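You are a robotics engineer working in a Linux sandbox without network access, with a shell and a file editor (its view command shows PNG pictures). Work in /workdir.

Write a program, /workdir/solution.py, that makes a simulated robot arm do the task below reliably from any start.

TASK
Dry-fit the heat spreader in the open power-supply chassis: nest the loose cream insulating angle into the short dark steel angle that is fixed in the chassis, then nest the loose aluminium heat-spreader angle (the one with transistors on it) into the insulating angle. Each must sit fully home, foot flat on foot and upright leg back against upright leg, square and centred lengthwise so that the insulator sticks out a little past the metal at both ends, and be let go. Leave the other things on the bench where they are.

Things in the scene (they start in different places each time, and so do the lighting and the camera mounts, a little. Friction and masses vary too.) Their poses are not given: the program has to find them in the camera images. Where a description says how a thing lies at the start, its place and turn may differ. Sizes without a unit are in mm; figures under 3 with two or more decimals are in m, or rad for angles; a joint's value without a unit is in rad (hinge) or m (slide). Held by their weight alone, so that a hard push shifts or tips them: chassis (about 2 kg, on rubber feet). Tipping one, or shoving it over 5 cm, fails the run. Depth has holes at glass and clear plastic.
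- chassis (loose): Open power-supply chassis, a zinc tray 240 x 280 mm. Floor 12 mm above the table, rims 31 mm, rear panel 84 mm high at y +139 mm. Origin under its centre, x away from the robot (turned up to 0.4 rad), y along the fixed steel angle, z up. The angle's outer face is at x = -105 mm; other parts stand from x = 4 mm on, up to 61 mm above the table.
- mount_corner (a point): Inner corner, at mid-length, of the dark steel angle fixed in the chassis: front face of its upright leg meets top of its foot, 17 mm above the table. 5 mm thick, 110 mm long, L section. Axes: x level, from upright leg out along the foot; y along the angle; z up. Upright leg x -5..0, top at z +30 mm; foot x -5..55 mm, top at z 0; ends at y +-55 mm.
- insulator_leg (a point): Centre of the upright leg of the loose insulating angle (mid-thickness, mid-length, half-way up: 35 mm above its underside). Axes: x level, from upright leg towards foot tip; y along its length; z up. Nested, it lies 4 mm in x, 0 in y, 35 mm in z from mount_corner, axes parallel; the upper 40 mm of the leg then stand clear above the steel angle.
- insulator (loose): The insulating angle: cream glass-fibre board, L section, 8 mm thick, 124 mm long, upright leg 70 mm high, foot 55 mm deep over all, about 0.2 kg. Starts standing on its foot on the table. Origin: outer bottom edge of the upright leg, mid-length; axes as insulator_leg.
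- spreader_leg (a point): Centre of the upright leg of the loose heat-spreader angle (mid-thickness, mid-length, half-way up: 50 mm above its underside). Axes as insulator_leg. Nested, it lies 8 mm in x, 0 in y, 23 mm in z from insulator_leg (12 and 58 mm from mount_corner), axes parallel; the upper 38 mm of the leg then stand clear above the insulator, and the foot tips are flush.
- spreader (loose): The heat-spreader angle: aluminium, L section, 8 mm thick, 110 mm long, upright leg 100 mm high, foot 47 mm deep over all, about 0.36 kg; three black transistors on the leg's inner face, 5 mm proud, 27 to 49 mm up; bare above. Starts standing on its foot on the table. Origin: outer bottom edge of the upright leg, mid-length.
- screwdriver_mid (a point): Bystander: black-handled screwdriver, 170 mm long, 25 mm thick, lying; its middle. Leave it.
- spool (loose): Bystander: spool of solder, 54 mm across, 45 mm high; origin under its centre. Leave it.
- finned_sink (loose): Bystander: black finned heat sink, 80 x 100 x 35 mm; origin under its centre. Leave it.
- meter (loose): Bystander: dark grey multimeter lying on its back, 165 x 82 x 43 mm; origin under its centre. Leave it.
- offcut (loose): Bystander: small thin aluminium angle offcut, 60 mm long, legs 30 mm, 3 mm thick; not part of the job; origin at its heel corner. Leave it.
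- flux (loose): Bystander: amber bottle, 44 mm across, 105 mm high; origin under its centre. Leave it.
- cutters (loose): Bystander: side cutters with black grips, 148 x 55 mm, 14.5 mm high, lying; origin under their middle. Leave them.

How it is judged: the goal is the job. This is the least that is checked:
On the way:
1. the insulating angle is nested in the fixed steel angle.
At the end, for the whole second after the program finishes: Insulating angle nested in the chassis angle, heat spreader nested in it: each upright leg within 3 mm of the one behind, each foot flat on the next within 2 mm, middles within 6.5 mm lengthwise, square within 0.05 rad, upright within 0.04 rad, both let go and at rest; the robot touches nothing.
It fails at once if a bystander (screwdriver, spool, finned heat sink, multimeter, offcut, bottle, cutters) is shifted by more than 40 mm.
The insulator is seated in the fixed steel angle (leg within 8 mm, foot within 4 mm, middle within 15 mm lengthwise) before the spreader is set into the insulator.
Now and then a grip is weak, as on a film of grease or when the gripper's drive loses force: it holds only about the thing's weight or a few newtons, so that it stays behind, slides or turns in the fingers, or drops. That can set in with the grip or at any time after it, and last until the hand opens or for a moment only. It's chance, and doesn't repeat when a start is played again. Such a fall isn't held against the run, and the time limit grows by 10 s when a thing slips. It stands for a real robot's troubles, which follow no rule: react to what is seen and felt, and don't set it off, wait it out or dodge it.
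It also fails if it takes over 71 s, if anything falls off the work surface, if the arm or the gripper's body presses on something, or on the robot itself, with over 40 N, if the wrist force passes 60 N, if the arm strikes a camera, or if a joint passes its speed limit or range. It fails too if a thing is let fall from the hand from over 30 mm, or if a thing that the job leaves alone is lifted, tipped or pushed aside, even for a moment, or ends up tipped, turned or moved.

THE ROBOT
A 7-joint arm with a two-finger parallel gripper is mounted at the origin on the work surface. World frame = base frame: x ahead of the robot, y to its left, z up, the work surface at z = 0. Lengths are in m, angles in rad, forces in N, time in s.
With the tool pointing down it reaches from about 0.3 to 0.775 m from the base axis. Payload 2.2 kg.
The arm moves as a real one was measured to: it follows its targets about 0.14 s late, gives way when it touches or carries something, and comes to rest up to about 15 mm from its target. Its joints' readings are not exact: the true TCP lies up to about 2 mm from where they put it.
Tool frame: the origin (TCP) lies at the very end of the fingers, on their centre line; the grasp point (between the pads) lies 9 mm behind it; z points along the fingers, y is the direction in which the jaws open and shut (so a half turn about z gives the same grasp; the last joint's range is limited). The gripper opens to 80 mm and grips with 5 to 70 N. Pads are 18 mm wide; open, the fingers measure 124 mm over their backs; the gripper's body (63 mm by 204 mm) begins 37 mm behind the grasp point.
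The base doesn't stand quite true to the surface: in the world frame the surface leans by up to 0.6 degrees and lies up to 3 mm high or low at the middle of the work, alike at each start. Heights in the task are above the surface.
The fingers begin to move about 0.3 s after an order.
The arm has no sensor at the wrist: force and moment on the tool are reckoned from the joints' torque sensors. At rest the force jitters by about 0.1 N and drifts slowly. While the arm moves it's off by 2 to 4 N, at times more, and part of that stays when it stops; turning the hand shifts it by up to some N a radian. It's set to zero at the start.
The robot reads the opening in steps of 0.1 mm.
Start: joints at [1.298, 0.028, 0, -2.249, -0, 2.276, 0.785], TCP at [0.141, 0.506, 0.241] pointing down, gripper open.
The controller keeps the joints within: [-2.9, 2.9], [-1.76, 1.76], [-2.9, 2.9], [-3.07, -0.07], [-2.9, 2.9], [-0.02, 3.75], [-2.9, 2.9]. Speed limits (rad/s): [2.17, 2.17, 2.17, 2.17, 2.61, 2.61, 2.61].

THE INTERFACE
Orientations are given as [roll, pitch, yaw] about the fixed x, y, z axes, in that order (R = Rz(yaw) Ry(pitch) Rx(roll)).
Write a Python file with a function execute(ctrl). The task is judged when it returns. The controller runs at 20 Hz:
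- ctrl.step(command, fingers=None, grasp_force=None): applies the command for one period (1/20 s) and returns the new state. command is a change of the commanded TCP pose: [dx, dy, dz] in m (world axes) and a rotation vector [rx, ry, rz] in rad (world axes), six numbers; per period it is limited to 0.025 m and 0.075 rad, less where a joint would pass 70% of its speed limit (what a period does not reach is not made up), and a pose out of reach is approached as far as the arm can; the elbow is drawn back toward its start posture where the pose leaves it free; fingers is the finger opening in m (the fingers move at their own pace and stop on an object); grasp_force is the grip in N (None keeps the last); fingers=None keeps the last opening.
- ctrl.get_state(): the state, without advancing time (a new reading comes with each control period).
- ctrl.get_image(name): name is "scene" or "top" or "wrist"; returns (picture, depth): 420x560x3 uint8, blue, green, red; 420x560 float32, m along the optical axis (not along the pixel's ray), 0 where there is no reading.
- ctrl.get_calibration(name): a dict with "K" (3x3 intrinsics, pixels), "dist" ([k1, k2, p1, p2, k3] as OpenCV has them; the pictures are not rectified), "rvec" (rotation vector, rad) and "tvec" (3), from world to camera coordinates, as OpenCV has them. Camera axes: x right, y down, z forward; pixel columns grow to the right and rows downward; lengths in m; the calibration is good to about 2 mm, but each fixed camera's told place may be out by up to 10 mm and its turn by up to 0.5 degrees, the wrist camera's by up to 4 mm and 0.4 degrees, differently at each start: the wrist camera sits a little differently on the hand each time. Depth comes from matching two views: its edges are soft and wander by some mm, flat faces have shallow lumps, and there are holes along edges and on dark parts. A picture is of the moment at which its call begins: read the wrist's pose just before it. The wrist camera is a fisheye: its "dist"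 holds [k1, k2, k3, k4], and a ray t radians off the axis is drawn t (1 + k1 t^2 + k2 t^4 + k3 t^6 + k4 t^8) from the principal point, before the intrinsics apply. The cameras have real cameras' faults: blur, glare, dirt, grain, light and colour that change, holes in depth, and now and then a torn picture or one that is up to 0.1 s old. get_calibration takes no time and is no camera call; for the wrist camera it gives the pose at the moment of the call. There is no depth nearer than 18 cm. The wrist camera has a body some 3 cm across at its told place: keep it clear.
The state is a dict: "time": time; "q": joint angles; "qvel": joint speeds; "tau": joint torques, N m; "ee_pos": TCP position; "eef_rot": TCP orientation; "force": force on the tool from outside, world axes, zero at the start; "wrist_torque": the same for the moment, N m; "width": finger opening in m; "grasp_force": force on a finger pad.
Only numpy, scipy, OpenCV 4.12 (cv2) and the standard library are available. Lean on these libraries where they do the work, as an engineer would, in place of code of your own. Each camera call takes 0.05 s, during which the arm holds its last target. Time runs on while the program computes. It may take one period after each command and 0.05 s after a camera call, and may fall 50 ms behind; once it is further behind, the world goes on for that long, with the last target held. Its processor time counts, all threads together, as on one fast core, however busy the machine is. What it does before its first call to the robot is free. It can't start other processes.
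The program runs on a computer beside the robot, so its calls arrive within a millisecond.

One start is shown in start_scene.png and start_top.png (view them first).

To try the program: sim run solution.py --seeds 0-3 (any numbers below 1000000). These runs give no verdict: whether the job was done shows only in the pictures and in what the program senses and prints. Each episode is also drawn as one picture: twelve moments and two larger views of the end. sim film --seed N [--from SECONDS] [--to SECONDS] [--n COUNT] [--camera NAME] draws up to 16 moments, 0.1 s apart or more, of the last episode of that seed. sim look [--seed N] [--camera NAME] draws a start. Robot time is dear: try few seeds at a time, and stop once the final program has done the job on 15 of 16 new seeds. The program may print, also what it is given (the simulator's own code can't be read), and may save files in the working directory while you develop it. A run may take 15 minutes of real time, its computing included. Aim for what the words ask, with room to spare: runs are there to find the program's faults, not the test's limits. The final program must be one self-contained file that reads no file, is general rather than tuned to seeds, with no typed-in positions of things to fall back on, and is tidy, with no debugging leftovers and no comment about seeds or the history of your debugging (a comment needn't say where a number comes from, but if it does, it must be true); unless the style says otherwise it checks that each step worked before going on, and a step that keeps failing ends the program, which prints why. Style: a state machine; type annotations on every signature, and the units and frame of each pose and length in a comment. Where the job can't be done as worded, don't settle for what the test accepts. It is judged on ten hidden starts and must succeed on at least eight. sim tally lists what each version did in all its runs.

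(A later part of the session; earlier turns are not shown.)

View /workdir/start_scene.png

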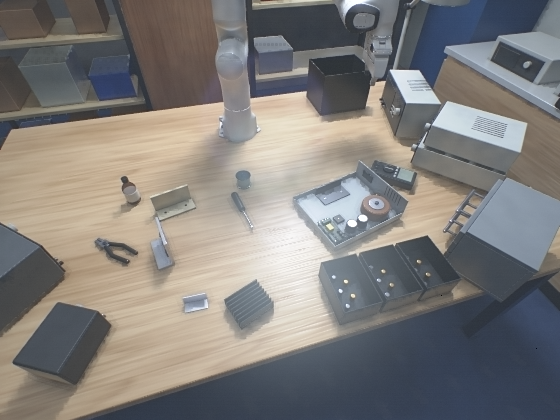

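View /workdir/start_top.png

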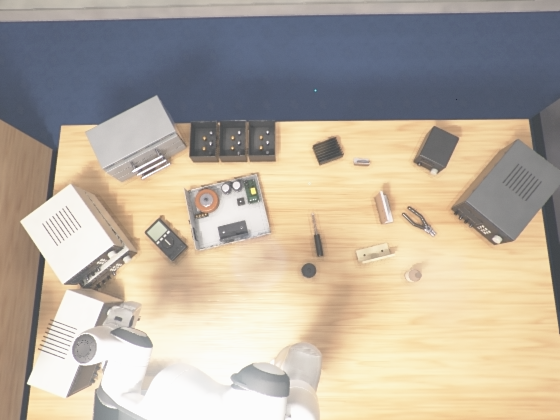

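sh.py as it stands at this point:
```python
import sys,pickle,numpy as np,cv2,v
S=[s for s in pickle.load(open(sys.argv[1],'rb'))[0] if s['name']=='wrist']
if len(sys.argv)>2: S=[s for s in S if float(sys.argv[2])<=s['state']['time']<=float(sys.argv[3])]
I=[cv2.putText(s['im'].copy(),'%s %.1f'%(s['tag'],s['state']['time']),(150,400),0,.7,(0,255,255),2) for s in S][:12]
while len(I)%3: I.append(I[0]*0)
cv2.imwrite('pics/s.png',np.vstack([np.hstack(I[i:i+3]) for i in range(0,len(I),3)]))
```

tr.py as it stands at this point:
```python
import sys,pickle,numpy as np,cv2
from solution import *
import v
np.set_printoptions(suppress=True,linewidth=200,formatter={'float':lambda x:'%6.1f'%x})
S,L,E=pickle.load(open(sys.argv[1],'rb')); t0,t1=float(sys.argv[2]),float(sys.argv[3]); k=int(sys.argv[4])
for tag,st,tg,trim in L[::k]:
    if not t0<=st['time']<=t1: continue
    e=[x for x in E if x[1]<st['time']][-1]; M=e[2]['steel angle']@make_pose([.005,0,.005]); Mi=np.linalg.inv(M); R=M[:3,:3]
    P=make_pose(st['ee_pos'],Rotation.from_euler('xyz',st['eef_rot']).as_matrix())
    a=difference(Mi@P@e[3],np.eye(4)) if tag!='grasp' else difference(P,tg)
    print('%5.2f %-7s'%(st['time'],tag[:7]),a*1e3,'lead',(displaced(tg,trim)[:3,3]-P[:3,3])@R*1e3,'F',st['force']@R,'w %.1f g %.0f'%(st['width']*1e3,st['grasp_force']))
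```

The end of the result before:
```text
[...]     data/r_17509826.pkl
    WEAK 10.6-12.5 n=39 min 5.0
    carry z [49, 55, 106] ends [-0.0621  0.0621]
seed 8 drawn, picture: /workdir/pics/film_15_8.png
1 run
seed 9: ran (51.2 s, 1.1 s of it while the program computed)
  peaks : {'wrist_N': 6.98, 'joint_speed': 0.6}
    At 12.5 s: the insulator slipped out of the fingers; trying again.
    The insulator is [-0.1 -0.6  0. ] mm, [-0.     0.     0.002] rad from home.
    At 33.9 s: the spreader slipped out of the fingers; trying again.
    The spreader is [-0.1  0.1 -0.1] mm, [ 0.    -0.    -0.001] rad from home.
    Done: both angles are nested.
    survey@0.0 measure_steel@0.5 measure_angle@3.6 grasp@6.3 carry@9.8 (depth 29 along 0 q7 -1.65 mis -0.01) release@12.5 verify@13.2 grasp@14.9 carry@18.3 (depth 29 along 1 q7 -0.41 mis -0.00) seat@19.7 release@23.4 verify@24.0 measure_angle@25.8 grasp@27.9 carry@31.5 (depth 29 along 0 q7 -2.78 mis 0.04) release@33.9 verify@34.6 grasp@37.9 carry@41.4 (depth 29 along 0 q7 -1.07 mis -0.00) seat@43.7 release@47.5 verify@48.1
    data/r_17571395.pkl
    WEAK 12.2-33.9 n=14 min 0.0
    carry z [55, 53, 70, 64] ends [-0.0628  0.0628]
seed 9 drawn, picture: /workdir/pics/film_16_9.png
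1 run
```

```bash
cd /workdir; python3 sh.py data/r_17571395.pkl 9 52; python3 tr.py data/r_17509826.pkl 34.2 35 2
```

View /workdir/pics/s.png

```text
34.25 grasp   [   1.8   -0.8   -0.1    1.7   -0.4   -2.0] lead [  -1.6   -1.7    0.4] F [   6.3    4.4    0.6] w 38.0 g 0
34.35 grasp   [   1.8   -0.8   -0.1    1.9   -0.6   -2.2] lead [  -1.6   -1.7    0.4] F [   6.3    5.1    0.8] w 35.9 g 0
34.45 grasp   [   1.8   -0.7   -0.1    2.1   -0.8   -2.2] lead [  -1.7   -1.7    0.4] F [   6.1    5.2    0.8] w 27.2 g 0
34.55 grasp   [   1.9   -0.8   -0.0    1.8   -1.7   -2.3] lead [  -1.7   -1.6    0.3] F [   6.0    6.7    1.9] w 17.4 g 5
34.65 grasp   [   1.9   -0.9   -0.0    1.9   -2.0   -2.5] lead [  -1.7   -1.5    0.3] F [   6.2    6.7    1.8] w 7.8 g 49
34.75 grasp   [   2.0   -0.9   -0.0    2.1   -2.2   -1.8] lead [  -1.8   -1.6    0.3] F [   7.0    6.8    0.9] w 7.6 g 60
34.99 carry   [-164.7 -329.1  -19.3    8.9   -3.7 2334.1] lead [  -1.8   -1.3    0.8] F [   6.9    6.3    1.4] w 7.6 g 60
```

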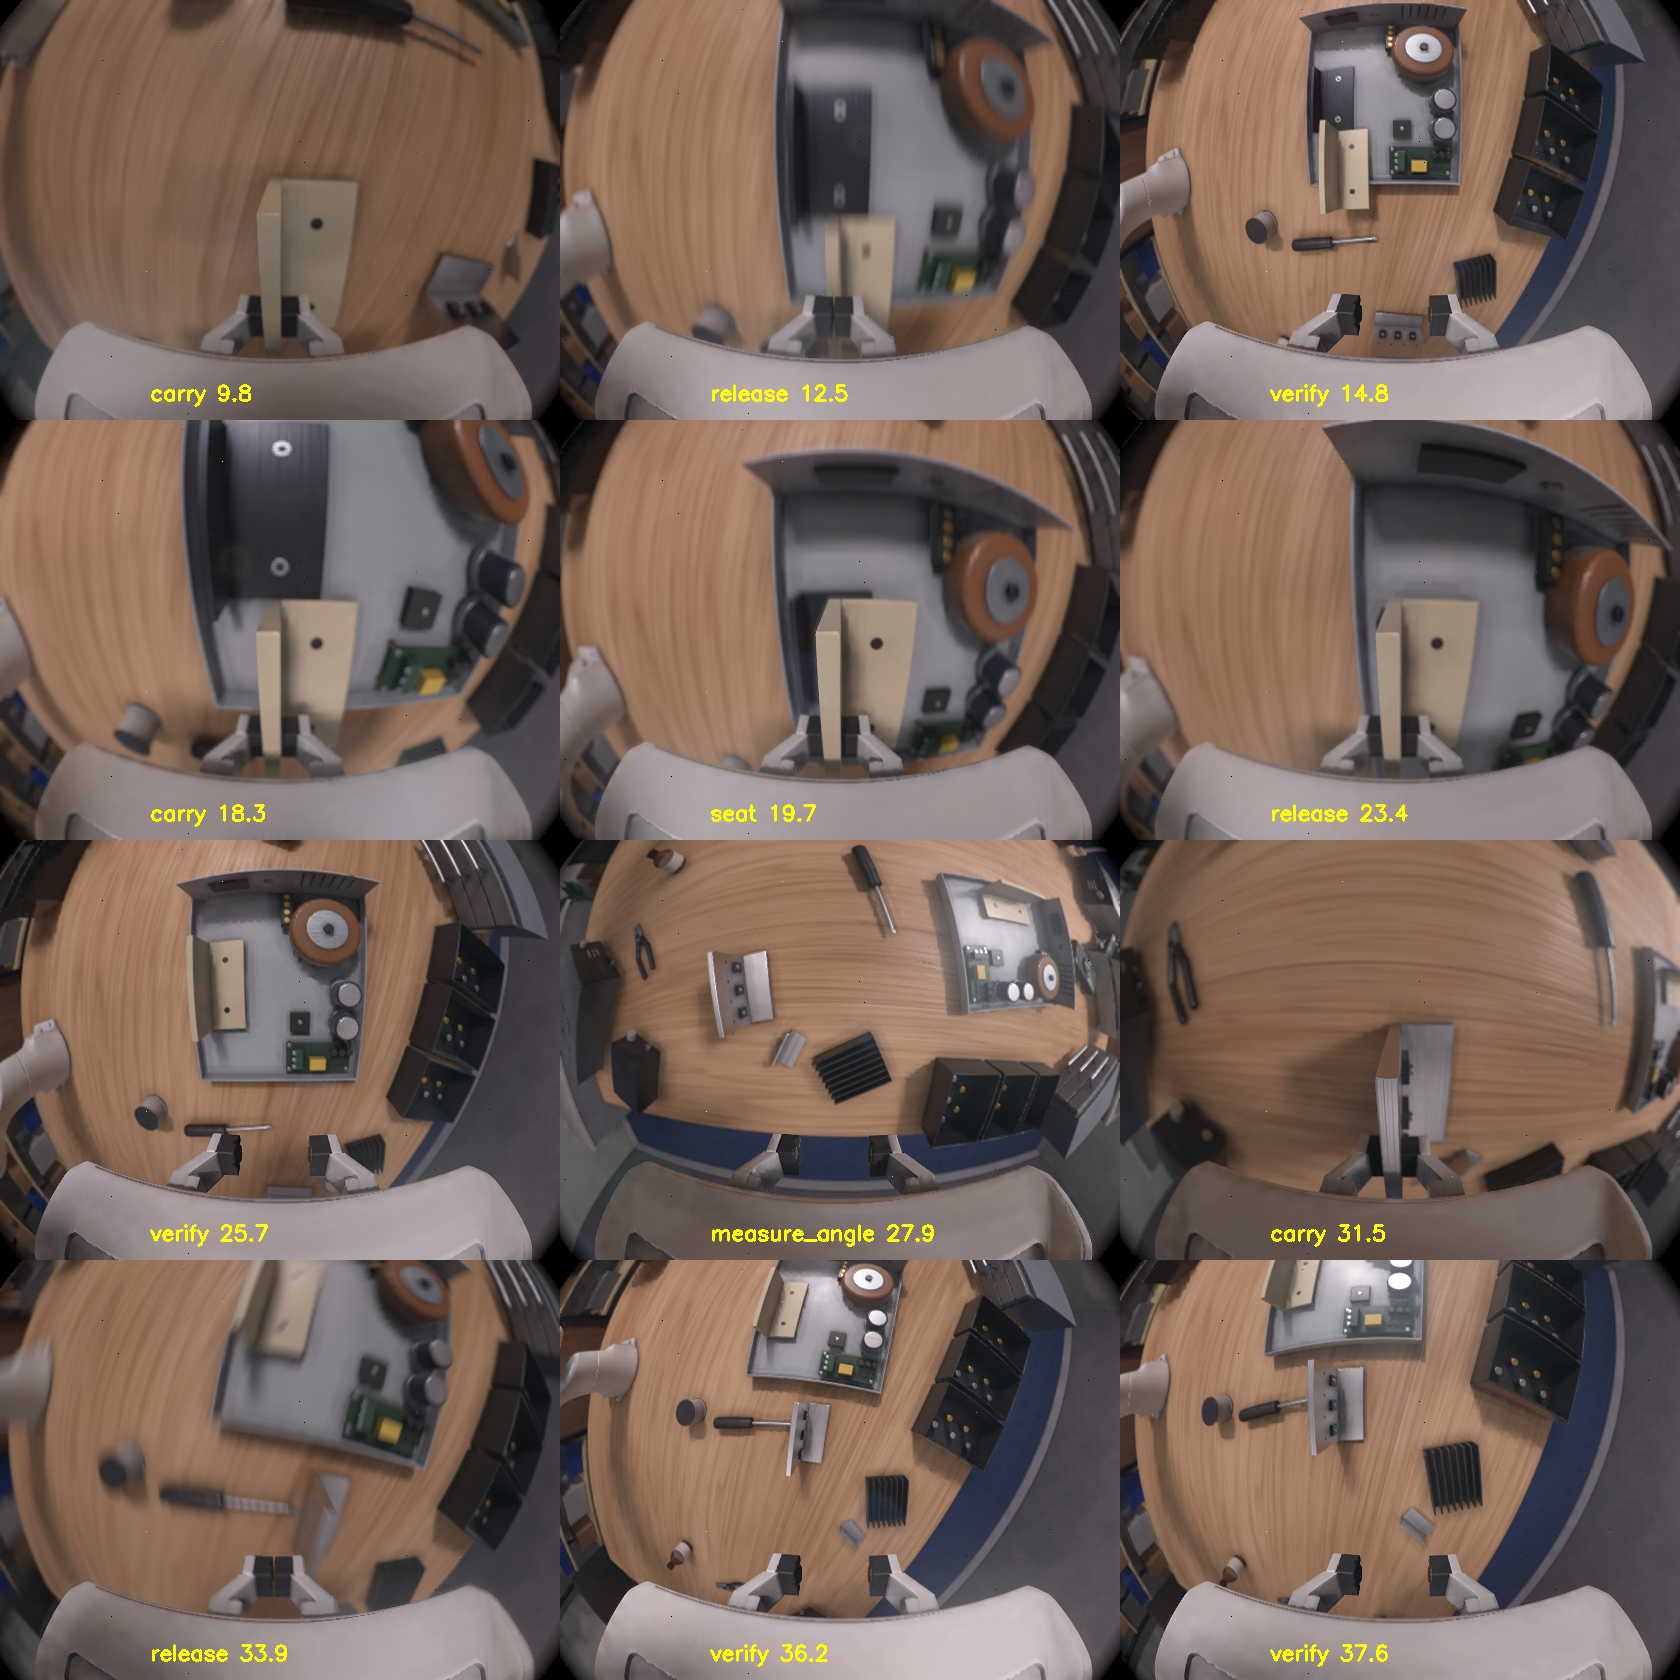

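```bash
cd /workdir; awk 'length>120{print FILENAME": "FNR}' solution.py; wc -l solution.py; sed -n '/^# -* robot/,$p' solution.py
```

```text
solution.py: 266
921 solution.py
# ---------------------------------------------------------------- robot

def travel_times(line: np.ndarray, speed: float) -> np.ndarray:
    """Times (s) between rows of tool coordinates that keep to `speed` (m/s) and well under the joints' limits."""
    bearing = np.arctan2(line[:, 1], line[:, 0])
    stretch = np.hypot(np.hypot(line[:, 0], line[:, 1]) - WRIST_SETBACK, line[:, 2] - LEVEL_Z) / ARM_LENGTH
    elbow = 2 * np.arccos(np.minimum(stretch, 0.99))
    steps = np.diff(line, axis=0)
    turns = np.abs([np.diff(bearing), np.diff(elbow), np.diff(bearing) - steps[:, 5], *steps[:, 3:].T]).T
    rates = [1.2, 1.3, 1.3, 0.5, 0.5, 1.6]  # rad/s: base, elbow, yaw, the two leans, joint 7
    return np.maximum(np.linalg.norm(steps[:, :3], axis=1) / speed, (turns / rates).max(axis=1)) + 1e-4


class GripLost(Exception):
    """The fingers have shut on nothing while they should be holding an angle."""


class Robot:
    """Motion, gripper and cameras. The arm is sent `target` plus `trim`, which cancels its sag and friction."""

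    def __init__(self, ctrl: Any) -> None:
        self.ctrl = ctrl
        self.state = ctrl.get_state()
        self.target = self.sent = self.pose  # TCP poses
        self.trim = np.zeros(6)  # m and rad, world axes
        self.error = np.zeros(6)  # latest tracking error: m and rad, world axes
        self.holding = False
        self.weak_periods = 0  # for how long the pads have felt much less than the ordered force
        self.rays: dict[str, np.ndarray] = {}
        self.eye_in_tool = to_local(self.pose, self.camera_pose("wrist")[:3, 3])  # m, tool frame

    @property
    def pose(self) -> Pose:
        """Measured TCP pose."""
        return make_pose(self.state["ee_pos"], Rotation.from_euler("xyz", self.state["eef_rot"]).as_matrix())

    def step(self, opening: Optional[float] = None) -> None:
        """Send the trimmed target, and a finger opening (m) if given, for one period."""
        wanted = displaced(self.target, self.trim + GAIN_P * self.error)
        self.state = self.ctrl.step(difference(wanted, self.sent), fingers=opening, grasp_force=GRIP_FORCE)
        self.sent = wanted
        self.weak_periods = self.weak_periods + 1 if self.state["grasp_force"] < 0.6 * GRIP_FORCE else 0
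        if self.holding and self.state["width"] < 0.004:
            self.holding = False
            raise GripLost

    def correct(self, error: np.ndarray) -> None:
        """Feed a pose error (m and rad, world axes) to the correction."""
        limit = np.repeat([0.015, 0.05], 3)
        self.error = error
        self.trim = np.clip(self.trim + GAIN_I * error, -limit, limit)

    def relax(self) -> None:
        """Aim at where the TCP is, so that it presses on nothing."""
        self.target, self.trim, self.error = self.pose, np.zeros(6), np.zeros(6)

    def ease(self, axis: np.ndarray) -> None:
        """Stop pressing along a unit world axis."""
        lead = difference(self.sent, self.pose)[:3] @ axis
        self.target = displaced(self.target, np.r_[-lead * axis, 0, 0, 0])

    def path(self, legs: Sequence[tuple[Pose, float]]) -> list[Pose]:
        """TCP poses, one per period, through (TCP pose, speed in m/s) legs with rounded corners."""
        path = [tool_coordinates(self.target)]
        for goal, speed in legs:
            line = np.linspace(path[-1], tool_coordinates(within_joint7(goal)), 20)
            times = np.r_[0, np.cumsum(travel_times(line, speed))]
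            ticks = np.linspace(0, times[-1], int(np.ceil(times[-1] / PERIOD)) + 1)[1:]
            path += list(np.array([np.interp(ticks, times, column) for column in line.T]).T)
        window = np.hanning(11)[1:-1]
        padded = np.pad(path, ((len(window) - 2, len(window) - 1), (0, 0)), mode="edge")
        smooth = np.array([np.convolve(column, window / window.sum(), "valid") for column in padded.T]).T
        return [tool_pose(coordinates) for coordinates in smooth]

    def move(self, *legs: tuple[Pose, float], stop: Optional[Callable[[], bool]] = None) -> bool:
        """Travel through free space along (TCP pose, speed in m/s) legs; False if `stop()` ends it early."""
        self.error = np.zeros(6)
        for target in self.path(legs):
            self.target = target
            self.trim *= 0.95
            self.step()
            if stop is not None and stop():
                return False
        return True

    def approach(self, goal: Pose) -> bool:
        """Come down slowly and exactly to a TCP pose; False if something stops the hand on the way."""
        for _ in range(2):
            self.step()
        path = self.path([(goal, SLOW)])
        expected = [self.target] * LAG_STEPS + path
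        lifts = []  # N, world z
        for count in range(len(expected) + 14):
            self.target = path[min(count, len(path) - 1)]
            self.step()
            error = difference(expected[min(count, len(expected) - 1)], self.pose)
            lifts.append(self.state["force"][2])
            if count < LAG_STEPS:
                continue
            if min(lifts[-2:]) - np.median(lifts[:10]) > BUMP_FORCE:
                self.relax()
                return False
            self.correct(error)
            if count >= len(expected) and np.abs(error[:3]).max() < 0.001 and np.abs(error[3:]).max() < 0.006:
                break
        return True

    def rest(self) -> None:
        """Wait until the hand has been still for longer than a picture can be old."""
        still = 0
        for _ in range(24):
            before = self.pose
            self.step()
            change = difference(self.pose, before)
            still = still + 1 if np.linalg.norm(change[:3]) + 0.3 * np.linalg.norm(change[3:]) < 0.0004 else 0
            if still >= 2:
                return

    def press(self, direction: np.ndarray, travel: float, force: float, leads: tuple[float, float]) -> bool:
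        """Creep along a unit world direction until stopped; False if nothing does so within `travel` (m).

        Stopped means at a standstill and resisted by `force` (N). Joint friction mimics that while the command
        leads the TCP by under leads[0] (m); beyond leads[1] (m) only contact can hold the arm back.
        """
        start = self.pose[:3, 3]
        forces, places, lead = [], [], 0.0
        for count in range(int((travel + 2 * leads[1]) / (CREEP * PERIOD))):
            speed = 2 * CREEP if lead < leads[0] - 0.008 else CREEP
            self.target = displaced(self.target, np.r_[direction * speed * PERIOD, 0, 0, 0])
            self.step()
            error = difference(self.target, self.pose)
            error[:3] -= (error[:3] @ direction) * direction
            error[2] = 0.0
            self.correct(error)
            forces.append(self.state["force"] @ direction)
            places.append((self.pose[:3, 3] - start) @ direction)
            if places[-1] > travel:
                break
            lead = difference(self.sent, self.pose)[:3] @ direction
            resisted = np.median(forces[:6]) - np.mean(forces[-2:]) > force
            if count > 4 and places[-1] - places[-4] < 0.0006 and lead > leads[0 if resisted else 1]:
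                return True
        return False

    def fingers(self, opening: float, within: float) -> bool:
        """Order an opening (m) and wait until the fingers are `within` (m) of it; False if they never are."""
        for _ in range(30):
            self.step(opening)
            if abs(self.state["width"] - opening) < within:
                return True
        return False

    def camera_pose(self, name: str) -> Pose:
        """Pose of a camera now."""
        calibration = self.ctrl.get_calibration(name)
        return np.linalg.inv(make_pose(np.ravel(calibration["tvec"]), turn(np.ravel(calibration["rvec"]))))

    def view(self, name: str) -> View:
        """Take a depth picture."""
        camera = self.camera_pose(name)
        depth = self.ctrl.get_image(name)[1]
        if name not in self.rays:
            calibration = self.ctrl.get_calibration(name)
            pixels = np.indices(depth.shape, float)[::-1].reshape(2, -1).T.reshape(-1, 1, 2).copy()
            undistort = cv2.fisheye.undistortPoints if name == "wrist" else cv2.undistortPoints
            flat = undistort(pixels, np.asarray(calibration["K"]), np.asarray(calibration["dist"]))
            self.rays[name] = np.dstack([flat.reshape(*depth.shape, 2), np.ones(depth.shape)])
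        return View(depth, self.rays[name], camera)


# ---------------------------------------------------------------- task

class State(Enum):
    SURVEY = auto()
    MEASURE_STEEL = auto()
    MEASURE_ANGLE = auto()
    GRASP = auto()
    CARRY = auto()
    SET_DOWN = auto()
    SEAT = auto()
    RELEASE = auto()
    VERIFY = auto()
    DONE = auto()
    FAILED = auto()


class Job:
    """The state machine: each handler does one step, checks it and returns the next state."""

    def __init__(self, ctrl: Any) -> None:
        self.robot = Robot(ctrl)
        self.angle = INSULATOR  # the one being fitted
        self.poses: dict[Angle, Pose] = {}  # latest estimates
        self.in_hand = np.eye(4)  # pose of the held angle, tool frame
        self.view: Optional[View] = None  # latest wrist view
        self.chassis_points = np.empty((0, 3))  # m, world
        self.bench_points = np.empty((0, 3))  # m, world xy and height: the bystanders
        self.failures: Counter = Counter()

    def run(self) -> None:
        handlers = {State.SURVEY: self.survey, State.MEASURE_STEEL: self.measure_steel,
                    State.MEASURE_ANGLE: self.measure_angle, State.GRASP: self.grasp, State.CARRY: self.carry,
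                    State.SET_DOWN: self.set_down, State.SEAT: self.seat, State.RELEASE: self.release,
                    State.VERIFY: self.verify}
        state = State.SURVEY
        while state in handlers:
            try:
                state = handlers[state]()
            except GripLost:
                state = self.retry(State.RELEASE, f"the {self.angle.name} slipped out of the fingers")
        if state is State.DONE:
            print("Done: both angles are nested.")

    def retry(self, state: State, reason: str) -> State:
        """Go on with `state` after a failure, unless the same failure keeps coming."""
        self.failures[reason] += 1
        if self.failures[reason] >= MAX_TRIES:
            print(f"Giving up: {reason} ({MAX_TRIES} times).")
            return State.FAILED
        print(f"At {self.robot.state['time']:.1f} s: {reason}; trying again.")
        return state

    @property
    def host(self) -> Angle:
        """The angle into which the current one goes."""
        return STEEL if self.angle is INSULATOR else INSULATOR

    @property
    def home(self) -> Pose:
        """Pose of the current angle when it is nested."""
        return self.poses[self.host] @ make_pose([self.host.thickness, 0, self.host.thickness])

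    def offset_from_home(self) -> np.ndarray:
        """Position (m) and rotation vector (rad) of the current angle in the frame of its home."""
        return difference(np.linalg.inv(self.home) @ self.poses[self.angle], np.eye(4))

    def on_host(self) -> bool:
        """Whether the current angle stands on its host's foot, roughly the right way round."""
        x, y, z, *rotvec = self.offset_from_home()
        return -0.006 < x < 0.04 and abs(y) < 0.05 and abs(z) < 0.008 and np.linalg.norm(rotvec) < 0.3

    def host_has_moved(self) -> bool:
        """Whether the latest view shows the host knocked out of place; its pose is then updated."""
        known = self.poses[self.host]
        if np.linalg.norm(self.view.eye[:2] - known[:2, 3]) > 0.25:
            return False
        seen = locate(self.view, self.host, known[:2, 3], 0.05, [known[2, 3] - self.view.table_z(known[:2, 3])])
        if seen is None or (np.abs(difference(seen, known)) < np.repeat([0.004, 0.05], 3)).all():
            return False
        self.poses[self.host] = seen
        return True

    def note_chassis(self) -> None:
        """Keep what the latest view shows standing in the chassis, as obstacles for carrying."""
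        x, y, z = to_local(self.poses[STEEL], self.view.points).T
        inside = (np.abs(x + STEEL_X) < CHASSIS_HALF_X) & (np.abs(y) < CHASSIS_HALF_Y + 0.005)
        self.chassis_points = self.view.points[inside & (z > -0.004)]

    def viewpoint(self, angle: Angle) -> Pose:
        """TCP pose that puts the camera over the angle's mid-length, off to one side of its leg.

        The hand is turned as for the grasp, so the camera's mounting error cancels between pick and place.
        """
        frame = levelled(self.poses[angle], np.array([0.0, 0.0, 1.0]))
        grasp = tool_coordinates(frame @ make_pose([0, 0, 0], TOOL_IN_ANGLE))
        options = []
        for side in (0.11, 0.08, -0.09, 0.15, -0.14):  # m, angle x, the best first
            eye = to_world(frame, np.array([side, 0.0, angle.height + VIEW_ABOVE]))
            tool = make_pose(eye)
            for _ in range(3):  # the TCP's place and the turn that joint 7 allows there depend on each other
                joint7 = grasp[5] + np.arctan2(tool[1, 3], tool[0, 3]) - np.arctan2(grasp[1], grasp[0])
                tool = tool_pose(np.r_[tool[:3, 3], 0, 0, np.clip(joint7, -JOINT7_LIMIT, JOINT7_LIMIT)])
                tool[:3, 3] = eye - tool[:3, :3] @ self.robot.eye_in_tool
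            wanted = np.linalg.norm(tool[:2, 3])
            allowed = np.clip(wanted, *EASY_REACH)
            tool[:2, 3] *= allowed / wanted
            options.append((abs(allowed - wanted), tool))
        return min(options, key=itemgetter(0))[1]

    def look_at(self, angle: Angle) -> View:
        """Rise, move to the angle's viewpoint and take a wrist view."""
        robot, goal = self.robot, self.viewpoint(angle)
        rise = [(at_z(robot.target, TRAVEL_Z), CARRY)] if robot.target[2, 3] < TRAVEL_Z else []
        robot.move(*rise, (goal, FAST))
        robot.rest()
        self.view = robot.view("wrist")
        return self.view

    def survey(self) -> State:
        """Find the chassis and both loose angles roughly with the fixed cameras."""
        views = [self.robot.view("top"), self.robot.view("scene")]
        chassis = find_chassis_roughly(views[0])
        if chassis is None:
            return self.retry(State.SURVEY, "the chassis was not found")
        self.poses[STEEL] = chassis @ make_pose([STEEL_X, 0, CHASSIS_FLOOR])
        taken = [(chassis, CHASSIS_HALF_X + 0.03, CHASSIS_HALF_Y + 0.03)]
        for angle in (SPREADER, INSULATOR):  # blur can make the taller leg look like the lower, never the reverse
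            pose = find_roughly(views, angle, taken)
            if pose is None:
                return self.retry(State.SURVEY, f"the {angle.name} was not found on the bench")
            self.poses[angle] = pose
            taken.append((pose, 0.035, 0.045))
        points = np.c_[views[0].points[:, :2], views[0].heights][views[0].heights > 0.012]
        job_areas = [taken[0], (self.poses[SPREADER], 0.09, 0.10), (self.poses[INSULATOR], 0.09, 0.10)]
        self.bench_points = points[~in_areas(points, job_areas)]
        return State.MEASURE_STEEL

    def measure_steel(self) -> State:
        """Measure the fixed angle with the wrist camera."""
        pose = locate(self.look_at(STEEL), STEEL, self.poses[STEEL][:2, 3], 0.05, [CHASSIS_FLOOR])
        if pose is None or pose[:3, 0] @ self.poses[STEEL][:3, 0] < 0.95:
            return self.retry(State.MEASURE_STEEL, "the steel angle was not recognised")
        self.poses[STEEL] = pose
        self.note_chassis()
        return State.MEASURE_ANGLE

    def observe(self) -> bool:
        """Update the current angle's pose from its own viewpoint; False if it cannot be made out."""
        angle = self.angle
        bases = np.array([0.0, 0.018, 0.030])  # m: heights at which it may stand
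        bases = bases[np.argsort(np.abs(bases - self.poses[angle][2, 3]))]
        for _ in range(2):
            guess, view = self.poses[angle], self.look_at(angle)
            pose = locate(view, angle, guess[:2, 3], 0.06, bases)
            if pose is None:
                pose = locate(view, angle, guess[:2, 3], 0.35, bases)
            if pose is None:
                return False
            self.poses[angle] = pose
            side, along, _ = to_local(levelled(pose, view.up), view.eye)
            nowhere_better = np.linalg.norm(difference(self.viewpoint(angle), self.robot.target)[:3]) < 0.025
            if nowhere_better or (abs(side) > 0.05 and abs(along) < 0.045 and pose[:3, 0] @ guess[:3, 0] > 0.9):
                break
        return True

    def measure_angle(self) -> State:
        """Measure the loose angle with the wrist camera."""
        if not self.observe():
            return self.retry(State.MEASURE_ANGLE, f"the {self.angle.name} was not seen standing on its foot")
        return State.GRASP

    def grasp(self) -> State:
        """Take the upright leg from above."""
        robot, angle, pose = self.robot, self.angle, self.poses[self.angle]
        tool = plan_grasp(angle, pose, surroundings(self.view, angle, pose))
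        if tool is None:
            return self.retry(State.MEASURE_ANGLE, f"there is no room for the hand at the {angle.name}")
        depth = angle.height - to_local(pose, tool[:3, 3])[2]  # m below the top of the leg
        robot.step(OPENING)
        robot.move((tool @ make_pose([0, 0, -depth - 0.06]), FAST), (tool @ make_pose([0, 0, -depth - 0.02]), CARRY))
        if not robot.approach(tool):
            return self.retry(State.MEASURE_ANGLE, f"the hand met something on its way to the {angle.name}")
        robot.fingers(0.0, within=angle.thickness + 0.0005)
        robot.rest()
        # The pads centre and square the leg; only its place and turn in their plane stay as they were seen.
        seen = np.linalg.inv(robot.pose) @ pose @ make_pose([angle.thickness / 2, 0, 0])
        swing = turn([0, -np.arcsin(seen[0, 2]), 0])
        self.in_hand = make_pose([seen[0, 3], -angle.thickness / 2, seen[2, 3]], swing @ TOOL_IN_ANGLE.T)
        if abs(robot.state["width"] - angle.thickness) > 0.0015:
            return self.retry(State.RELEASE, f"the fingers did not shut flat on the {angle.name}")
        robot.holding = True
        return State.CARRY

    def carry(self) -> State:
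        """Lift the angle over what lies on the way and bring it above and in front of its home."""
        robot, angle, pose, home = self.robot, self.angle, self.poses[self.angle], self.home
        start, to_tool = robot.target, np.linalg.inv(self.in_hand)
        offset = self.offset_from_home()
        if self.on_host():
            robot.move((home @ make_pose([LANDING_GAP, offset[1], max(offset[2], 0) + 0.016]) @ to_tool, SLOW))
            return State.SEAT
        lane = [-LANE_LENGTH, 0.0] if offset[1] < -LANE_LENGTH else [0.0]
        route = [start] + [home @ make_pose([LANE_GAP, y, 0]) @ to_tool for y in lane]
        obstacles = np.r_[surroundings(self.view, angle, pose), self.chassis_points, self.bench_points]
        rim_z = self.poses[STEEL][2, 3] - CHASSIS_FLOOR + CHASSIS_RIM  # m, world
        route, top_z = plan_route(angle, self.in_hand, route, obstacles, rim_z)
        hang = self.in_hand[2, 3] + abs(self.in_hand[2, 1]) * angle.length / 2  # m from the TCP down to the foot
        z = max(top_z + CARRY_CLEARANCE + hang, start[2, 3] + 0.02)  # m, world: the TCP on the way

        def weak_over_free_place() -> bool:
            return robot.weak_periods >= 2 and (
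                np.linalg.norm(difference(robot.target, start)[[0, 1, 5]] * [1, 1, 0.06]) < 0.005
                or highest_on_route(angle, self.in_hand, [robot.target], obstacles) == -np.inf)

        legs = [(at_z(start, z), SLOW)] + [(at_z(tool, z), CARRY) for tool in route[1:]]
        if not robot.move(*legs, stop=weak_over_free_place):
            return self.retry(State.SET_DOWN, f"the grip on the {angle.name} went weak")
        return State.SEAT

    def set_down(self) -> State:
        """Put a weakly held angle straight down on the table, to take it afresh."""
        robot = self.robot
        held = levelled(robot.target @ self.in_hand, self.view.up)
        robot.approach(at_z(held, self.view.table_z(held[:2, 3]) + 0.002) @ np.linalg.inv(self.in_hand))
        return State.RELEASE

    def seat(self) -> State:
        """Set the foot down, then slide the angle back until its leg meets the one behind."""
        robot, home = self.robot, self.home
        robot.approach(home @ make_pose([LANDING_GAP, 0, 0.006]) @ np.linalg.inv(self.in_hand))
        if not robot.press(-home[:3, 2], travel=0.013, force=4.0, leads=(0.002, 0.010)):
            return self.retry(State.RELEASE, f"the foot of the {self.angle.name} was not felt to land")
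        robot.ease(home[:3, 2])
        if not robot.press(-home[:3, 0], travel=LANE_GAP + 0.006, force=7.0, leads=(0.020, 0.025)):
            return self.retry(State.RELEASE, f"the leg of the {self.angle.name} was not felt to go home")
        return State.RELEASE

    def release(self) -> State:
        """Let go. The arm presses on until the pads part, so that its spring-back cannot drag the angle."""
        robot = self.robot
        robot.holding = False
        self.poses[self.angle] = robot.pose @ self.in_hand
        robot.fingers(OPENING, within=OPENING - robot.state["width"] - 0.0005)
        robot.relax()
        if not robot.fingers(OPENING, within=0.008):
            return self.retry(State.RELEASE, "the fingers did not open")
        return State.VERIFY

    def verify(self) -> State:
        """Look whether the angle sits home; if not, take it again from where it is."""
        if not self.observe():
            return self.retry(State.VERIFY, f"the {self.angle.name} was not seen standing on its foot")
        if not self.on_host():
            if not self.host_has_moved():
                return State.GRASP
            host, self.angle = self.host, INSULATOR
            return self.retry(State.MEASURE_STEEL if host is STEEL else State.VERIFY, f"the {host.name} has moved")
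        if self.angle is SPREADER:
            low, high = insulator_ends(self.view, self.poses[INSULATOR])
            if abs(high - low - INSULATOR.length) < 0.005:
                self.poses[INSULATOR] = self.poses[INSULATOR] @ make_pose([0, (low + high) / 2, 0])
        error = self.offset_from_home()
        print(f"The {self.angle.name} is {np.round(error[:3] * 1000, 1)} mm, {np.round(error[3:], 3)} rad from home.")
        error[0] = max(error[0], 0.0)  # a leg further back than expected has taken the chassis along
        if (np.abs(error) > HOME_TOLERANCE).any():
            return self.retry(State.GRASP, f"the {self.angle.name} is not fully home")
        if self.angle is INSULATOR:
            self.note_chassis()
            self.angle = SPREADER
            return State.MEASURE_ANGLE
        if abs(to_local(self.poses[STEEL], self.poses[INSULATOR][:3, 3])[1]) > 1.5 * HOME_TOLERANCE[1]:
            print("Giving up: the insulator has shifted lengthwise under the spreader.")
            return State.FAILED
        return State.DONE


def execute(ctrl: Any) -> None:
    """Entry point."""
    cv2.setNumThreads(1)
    Job(ctrl).run()
```

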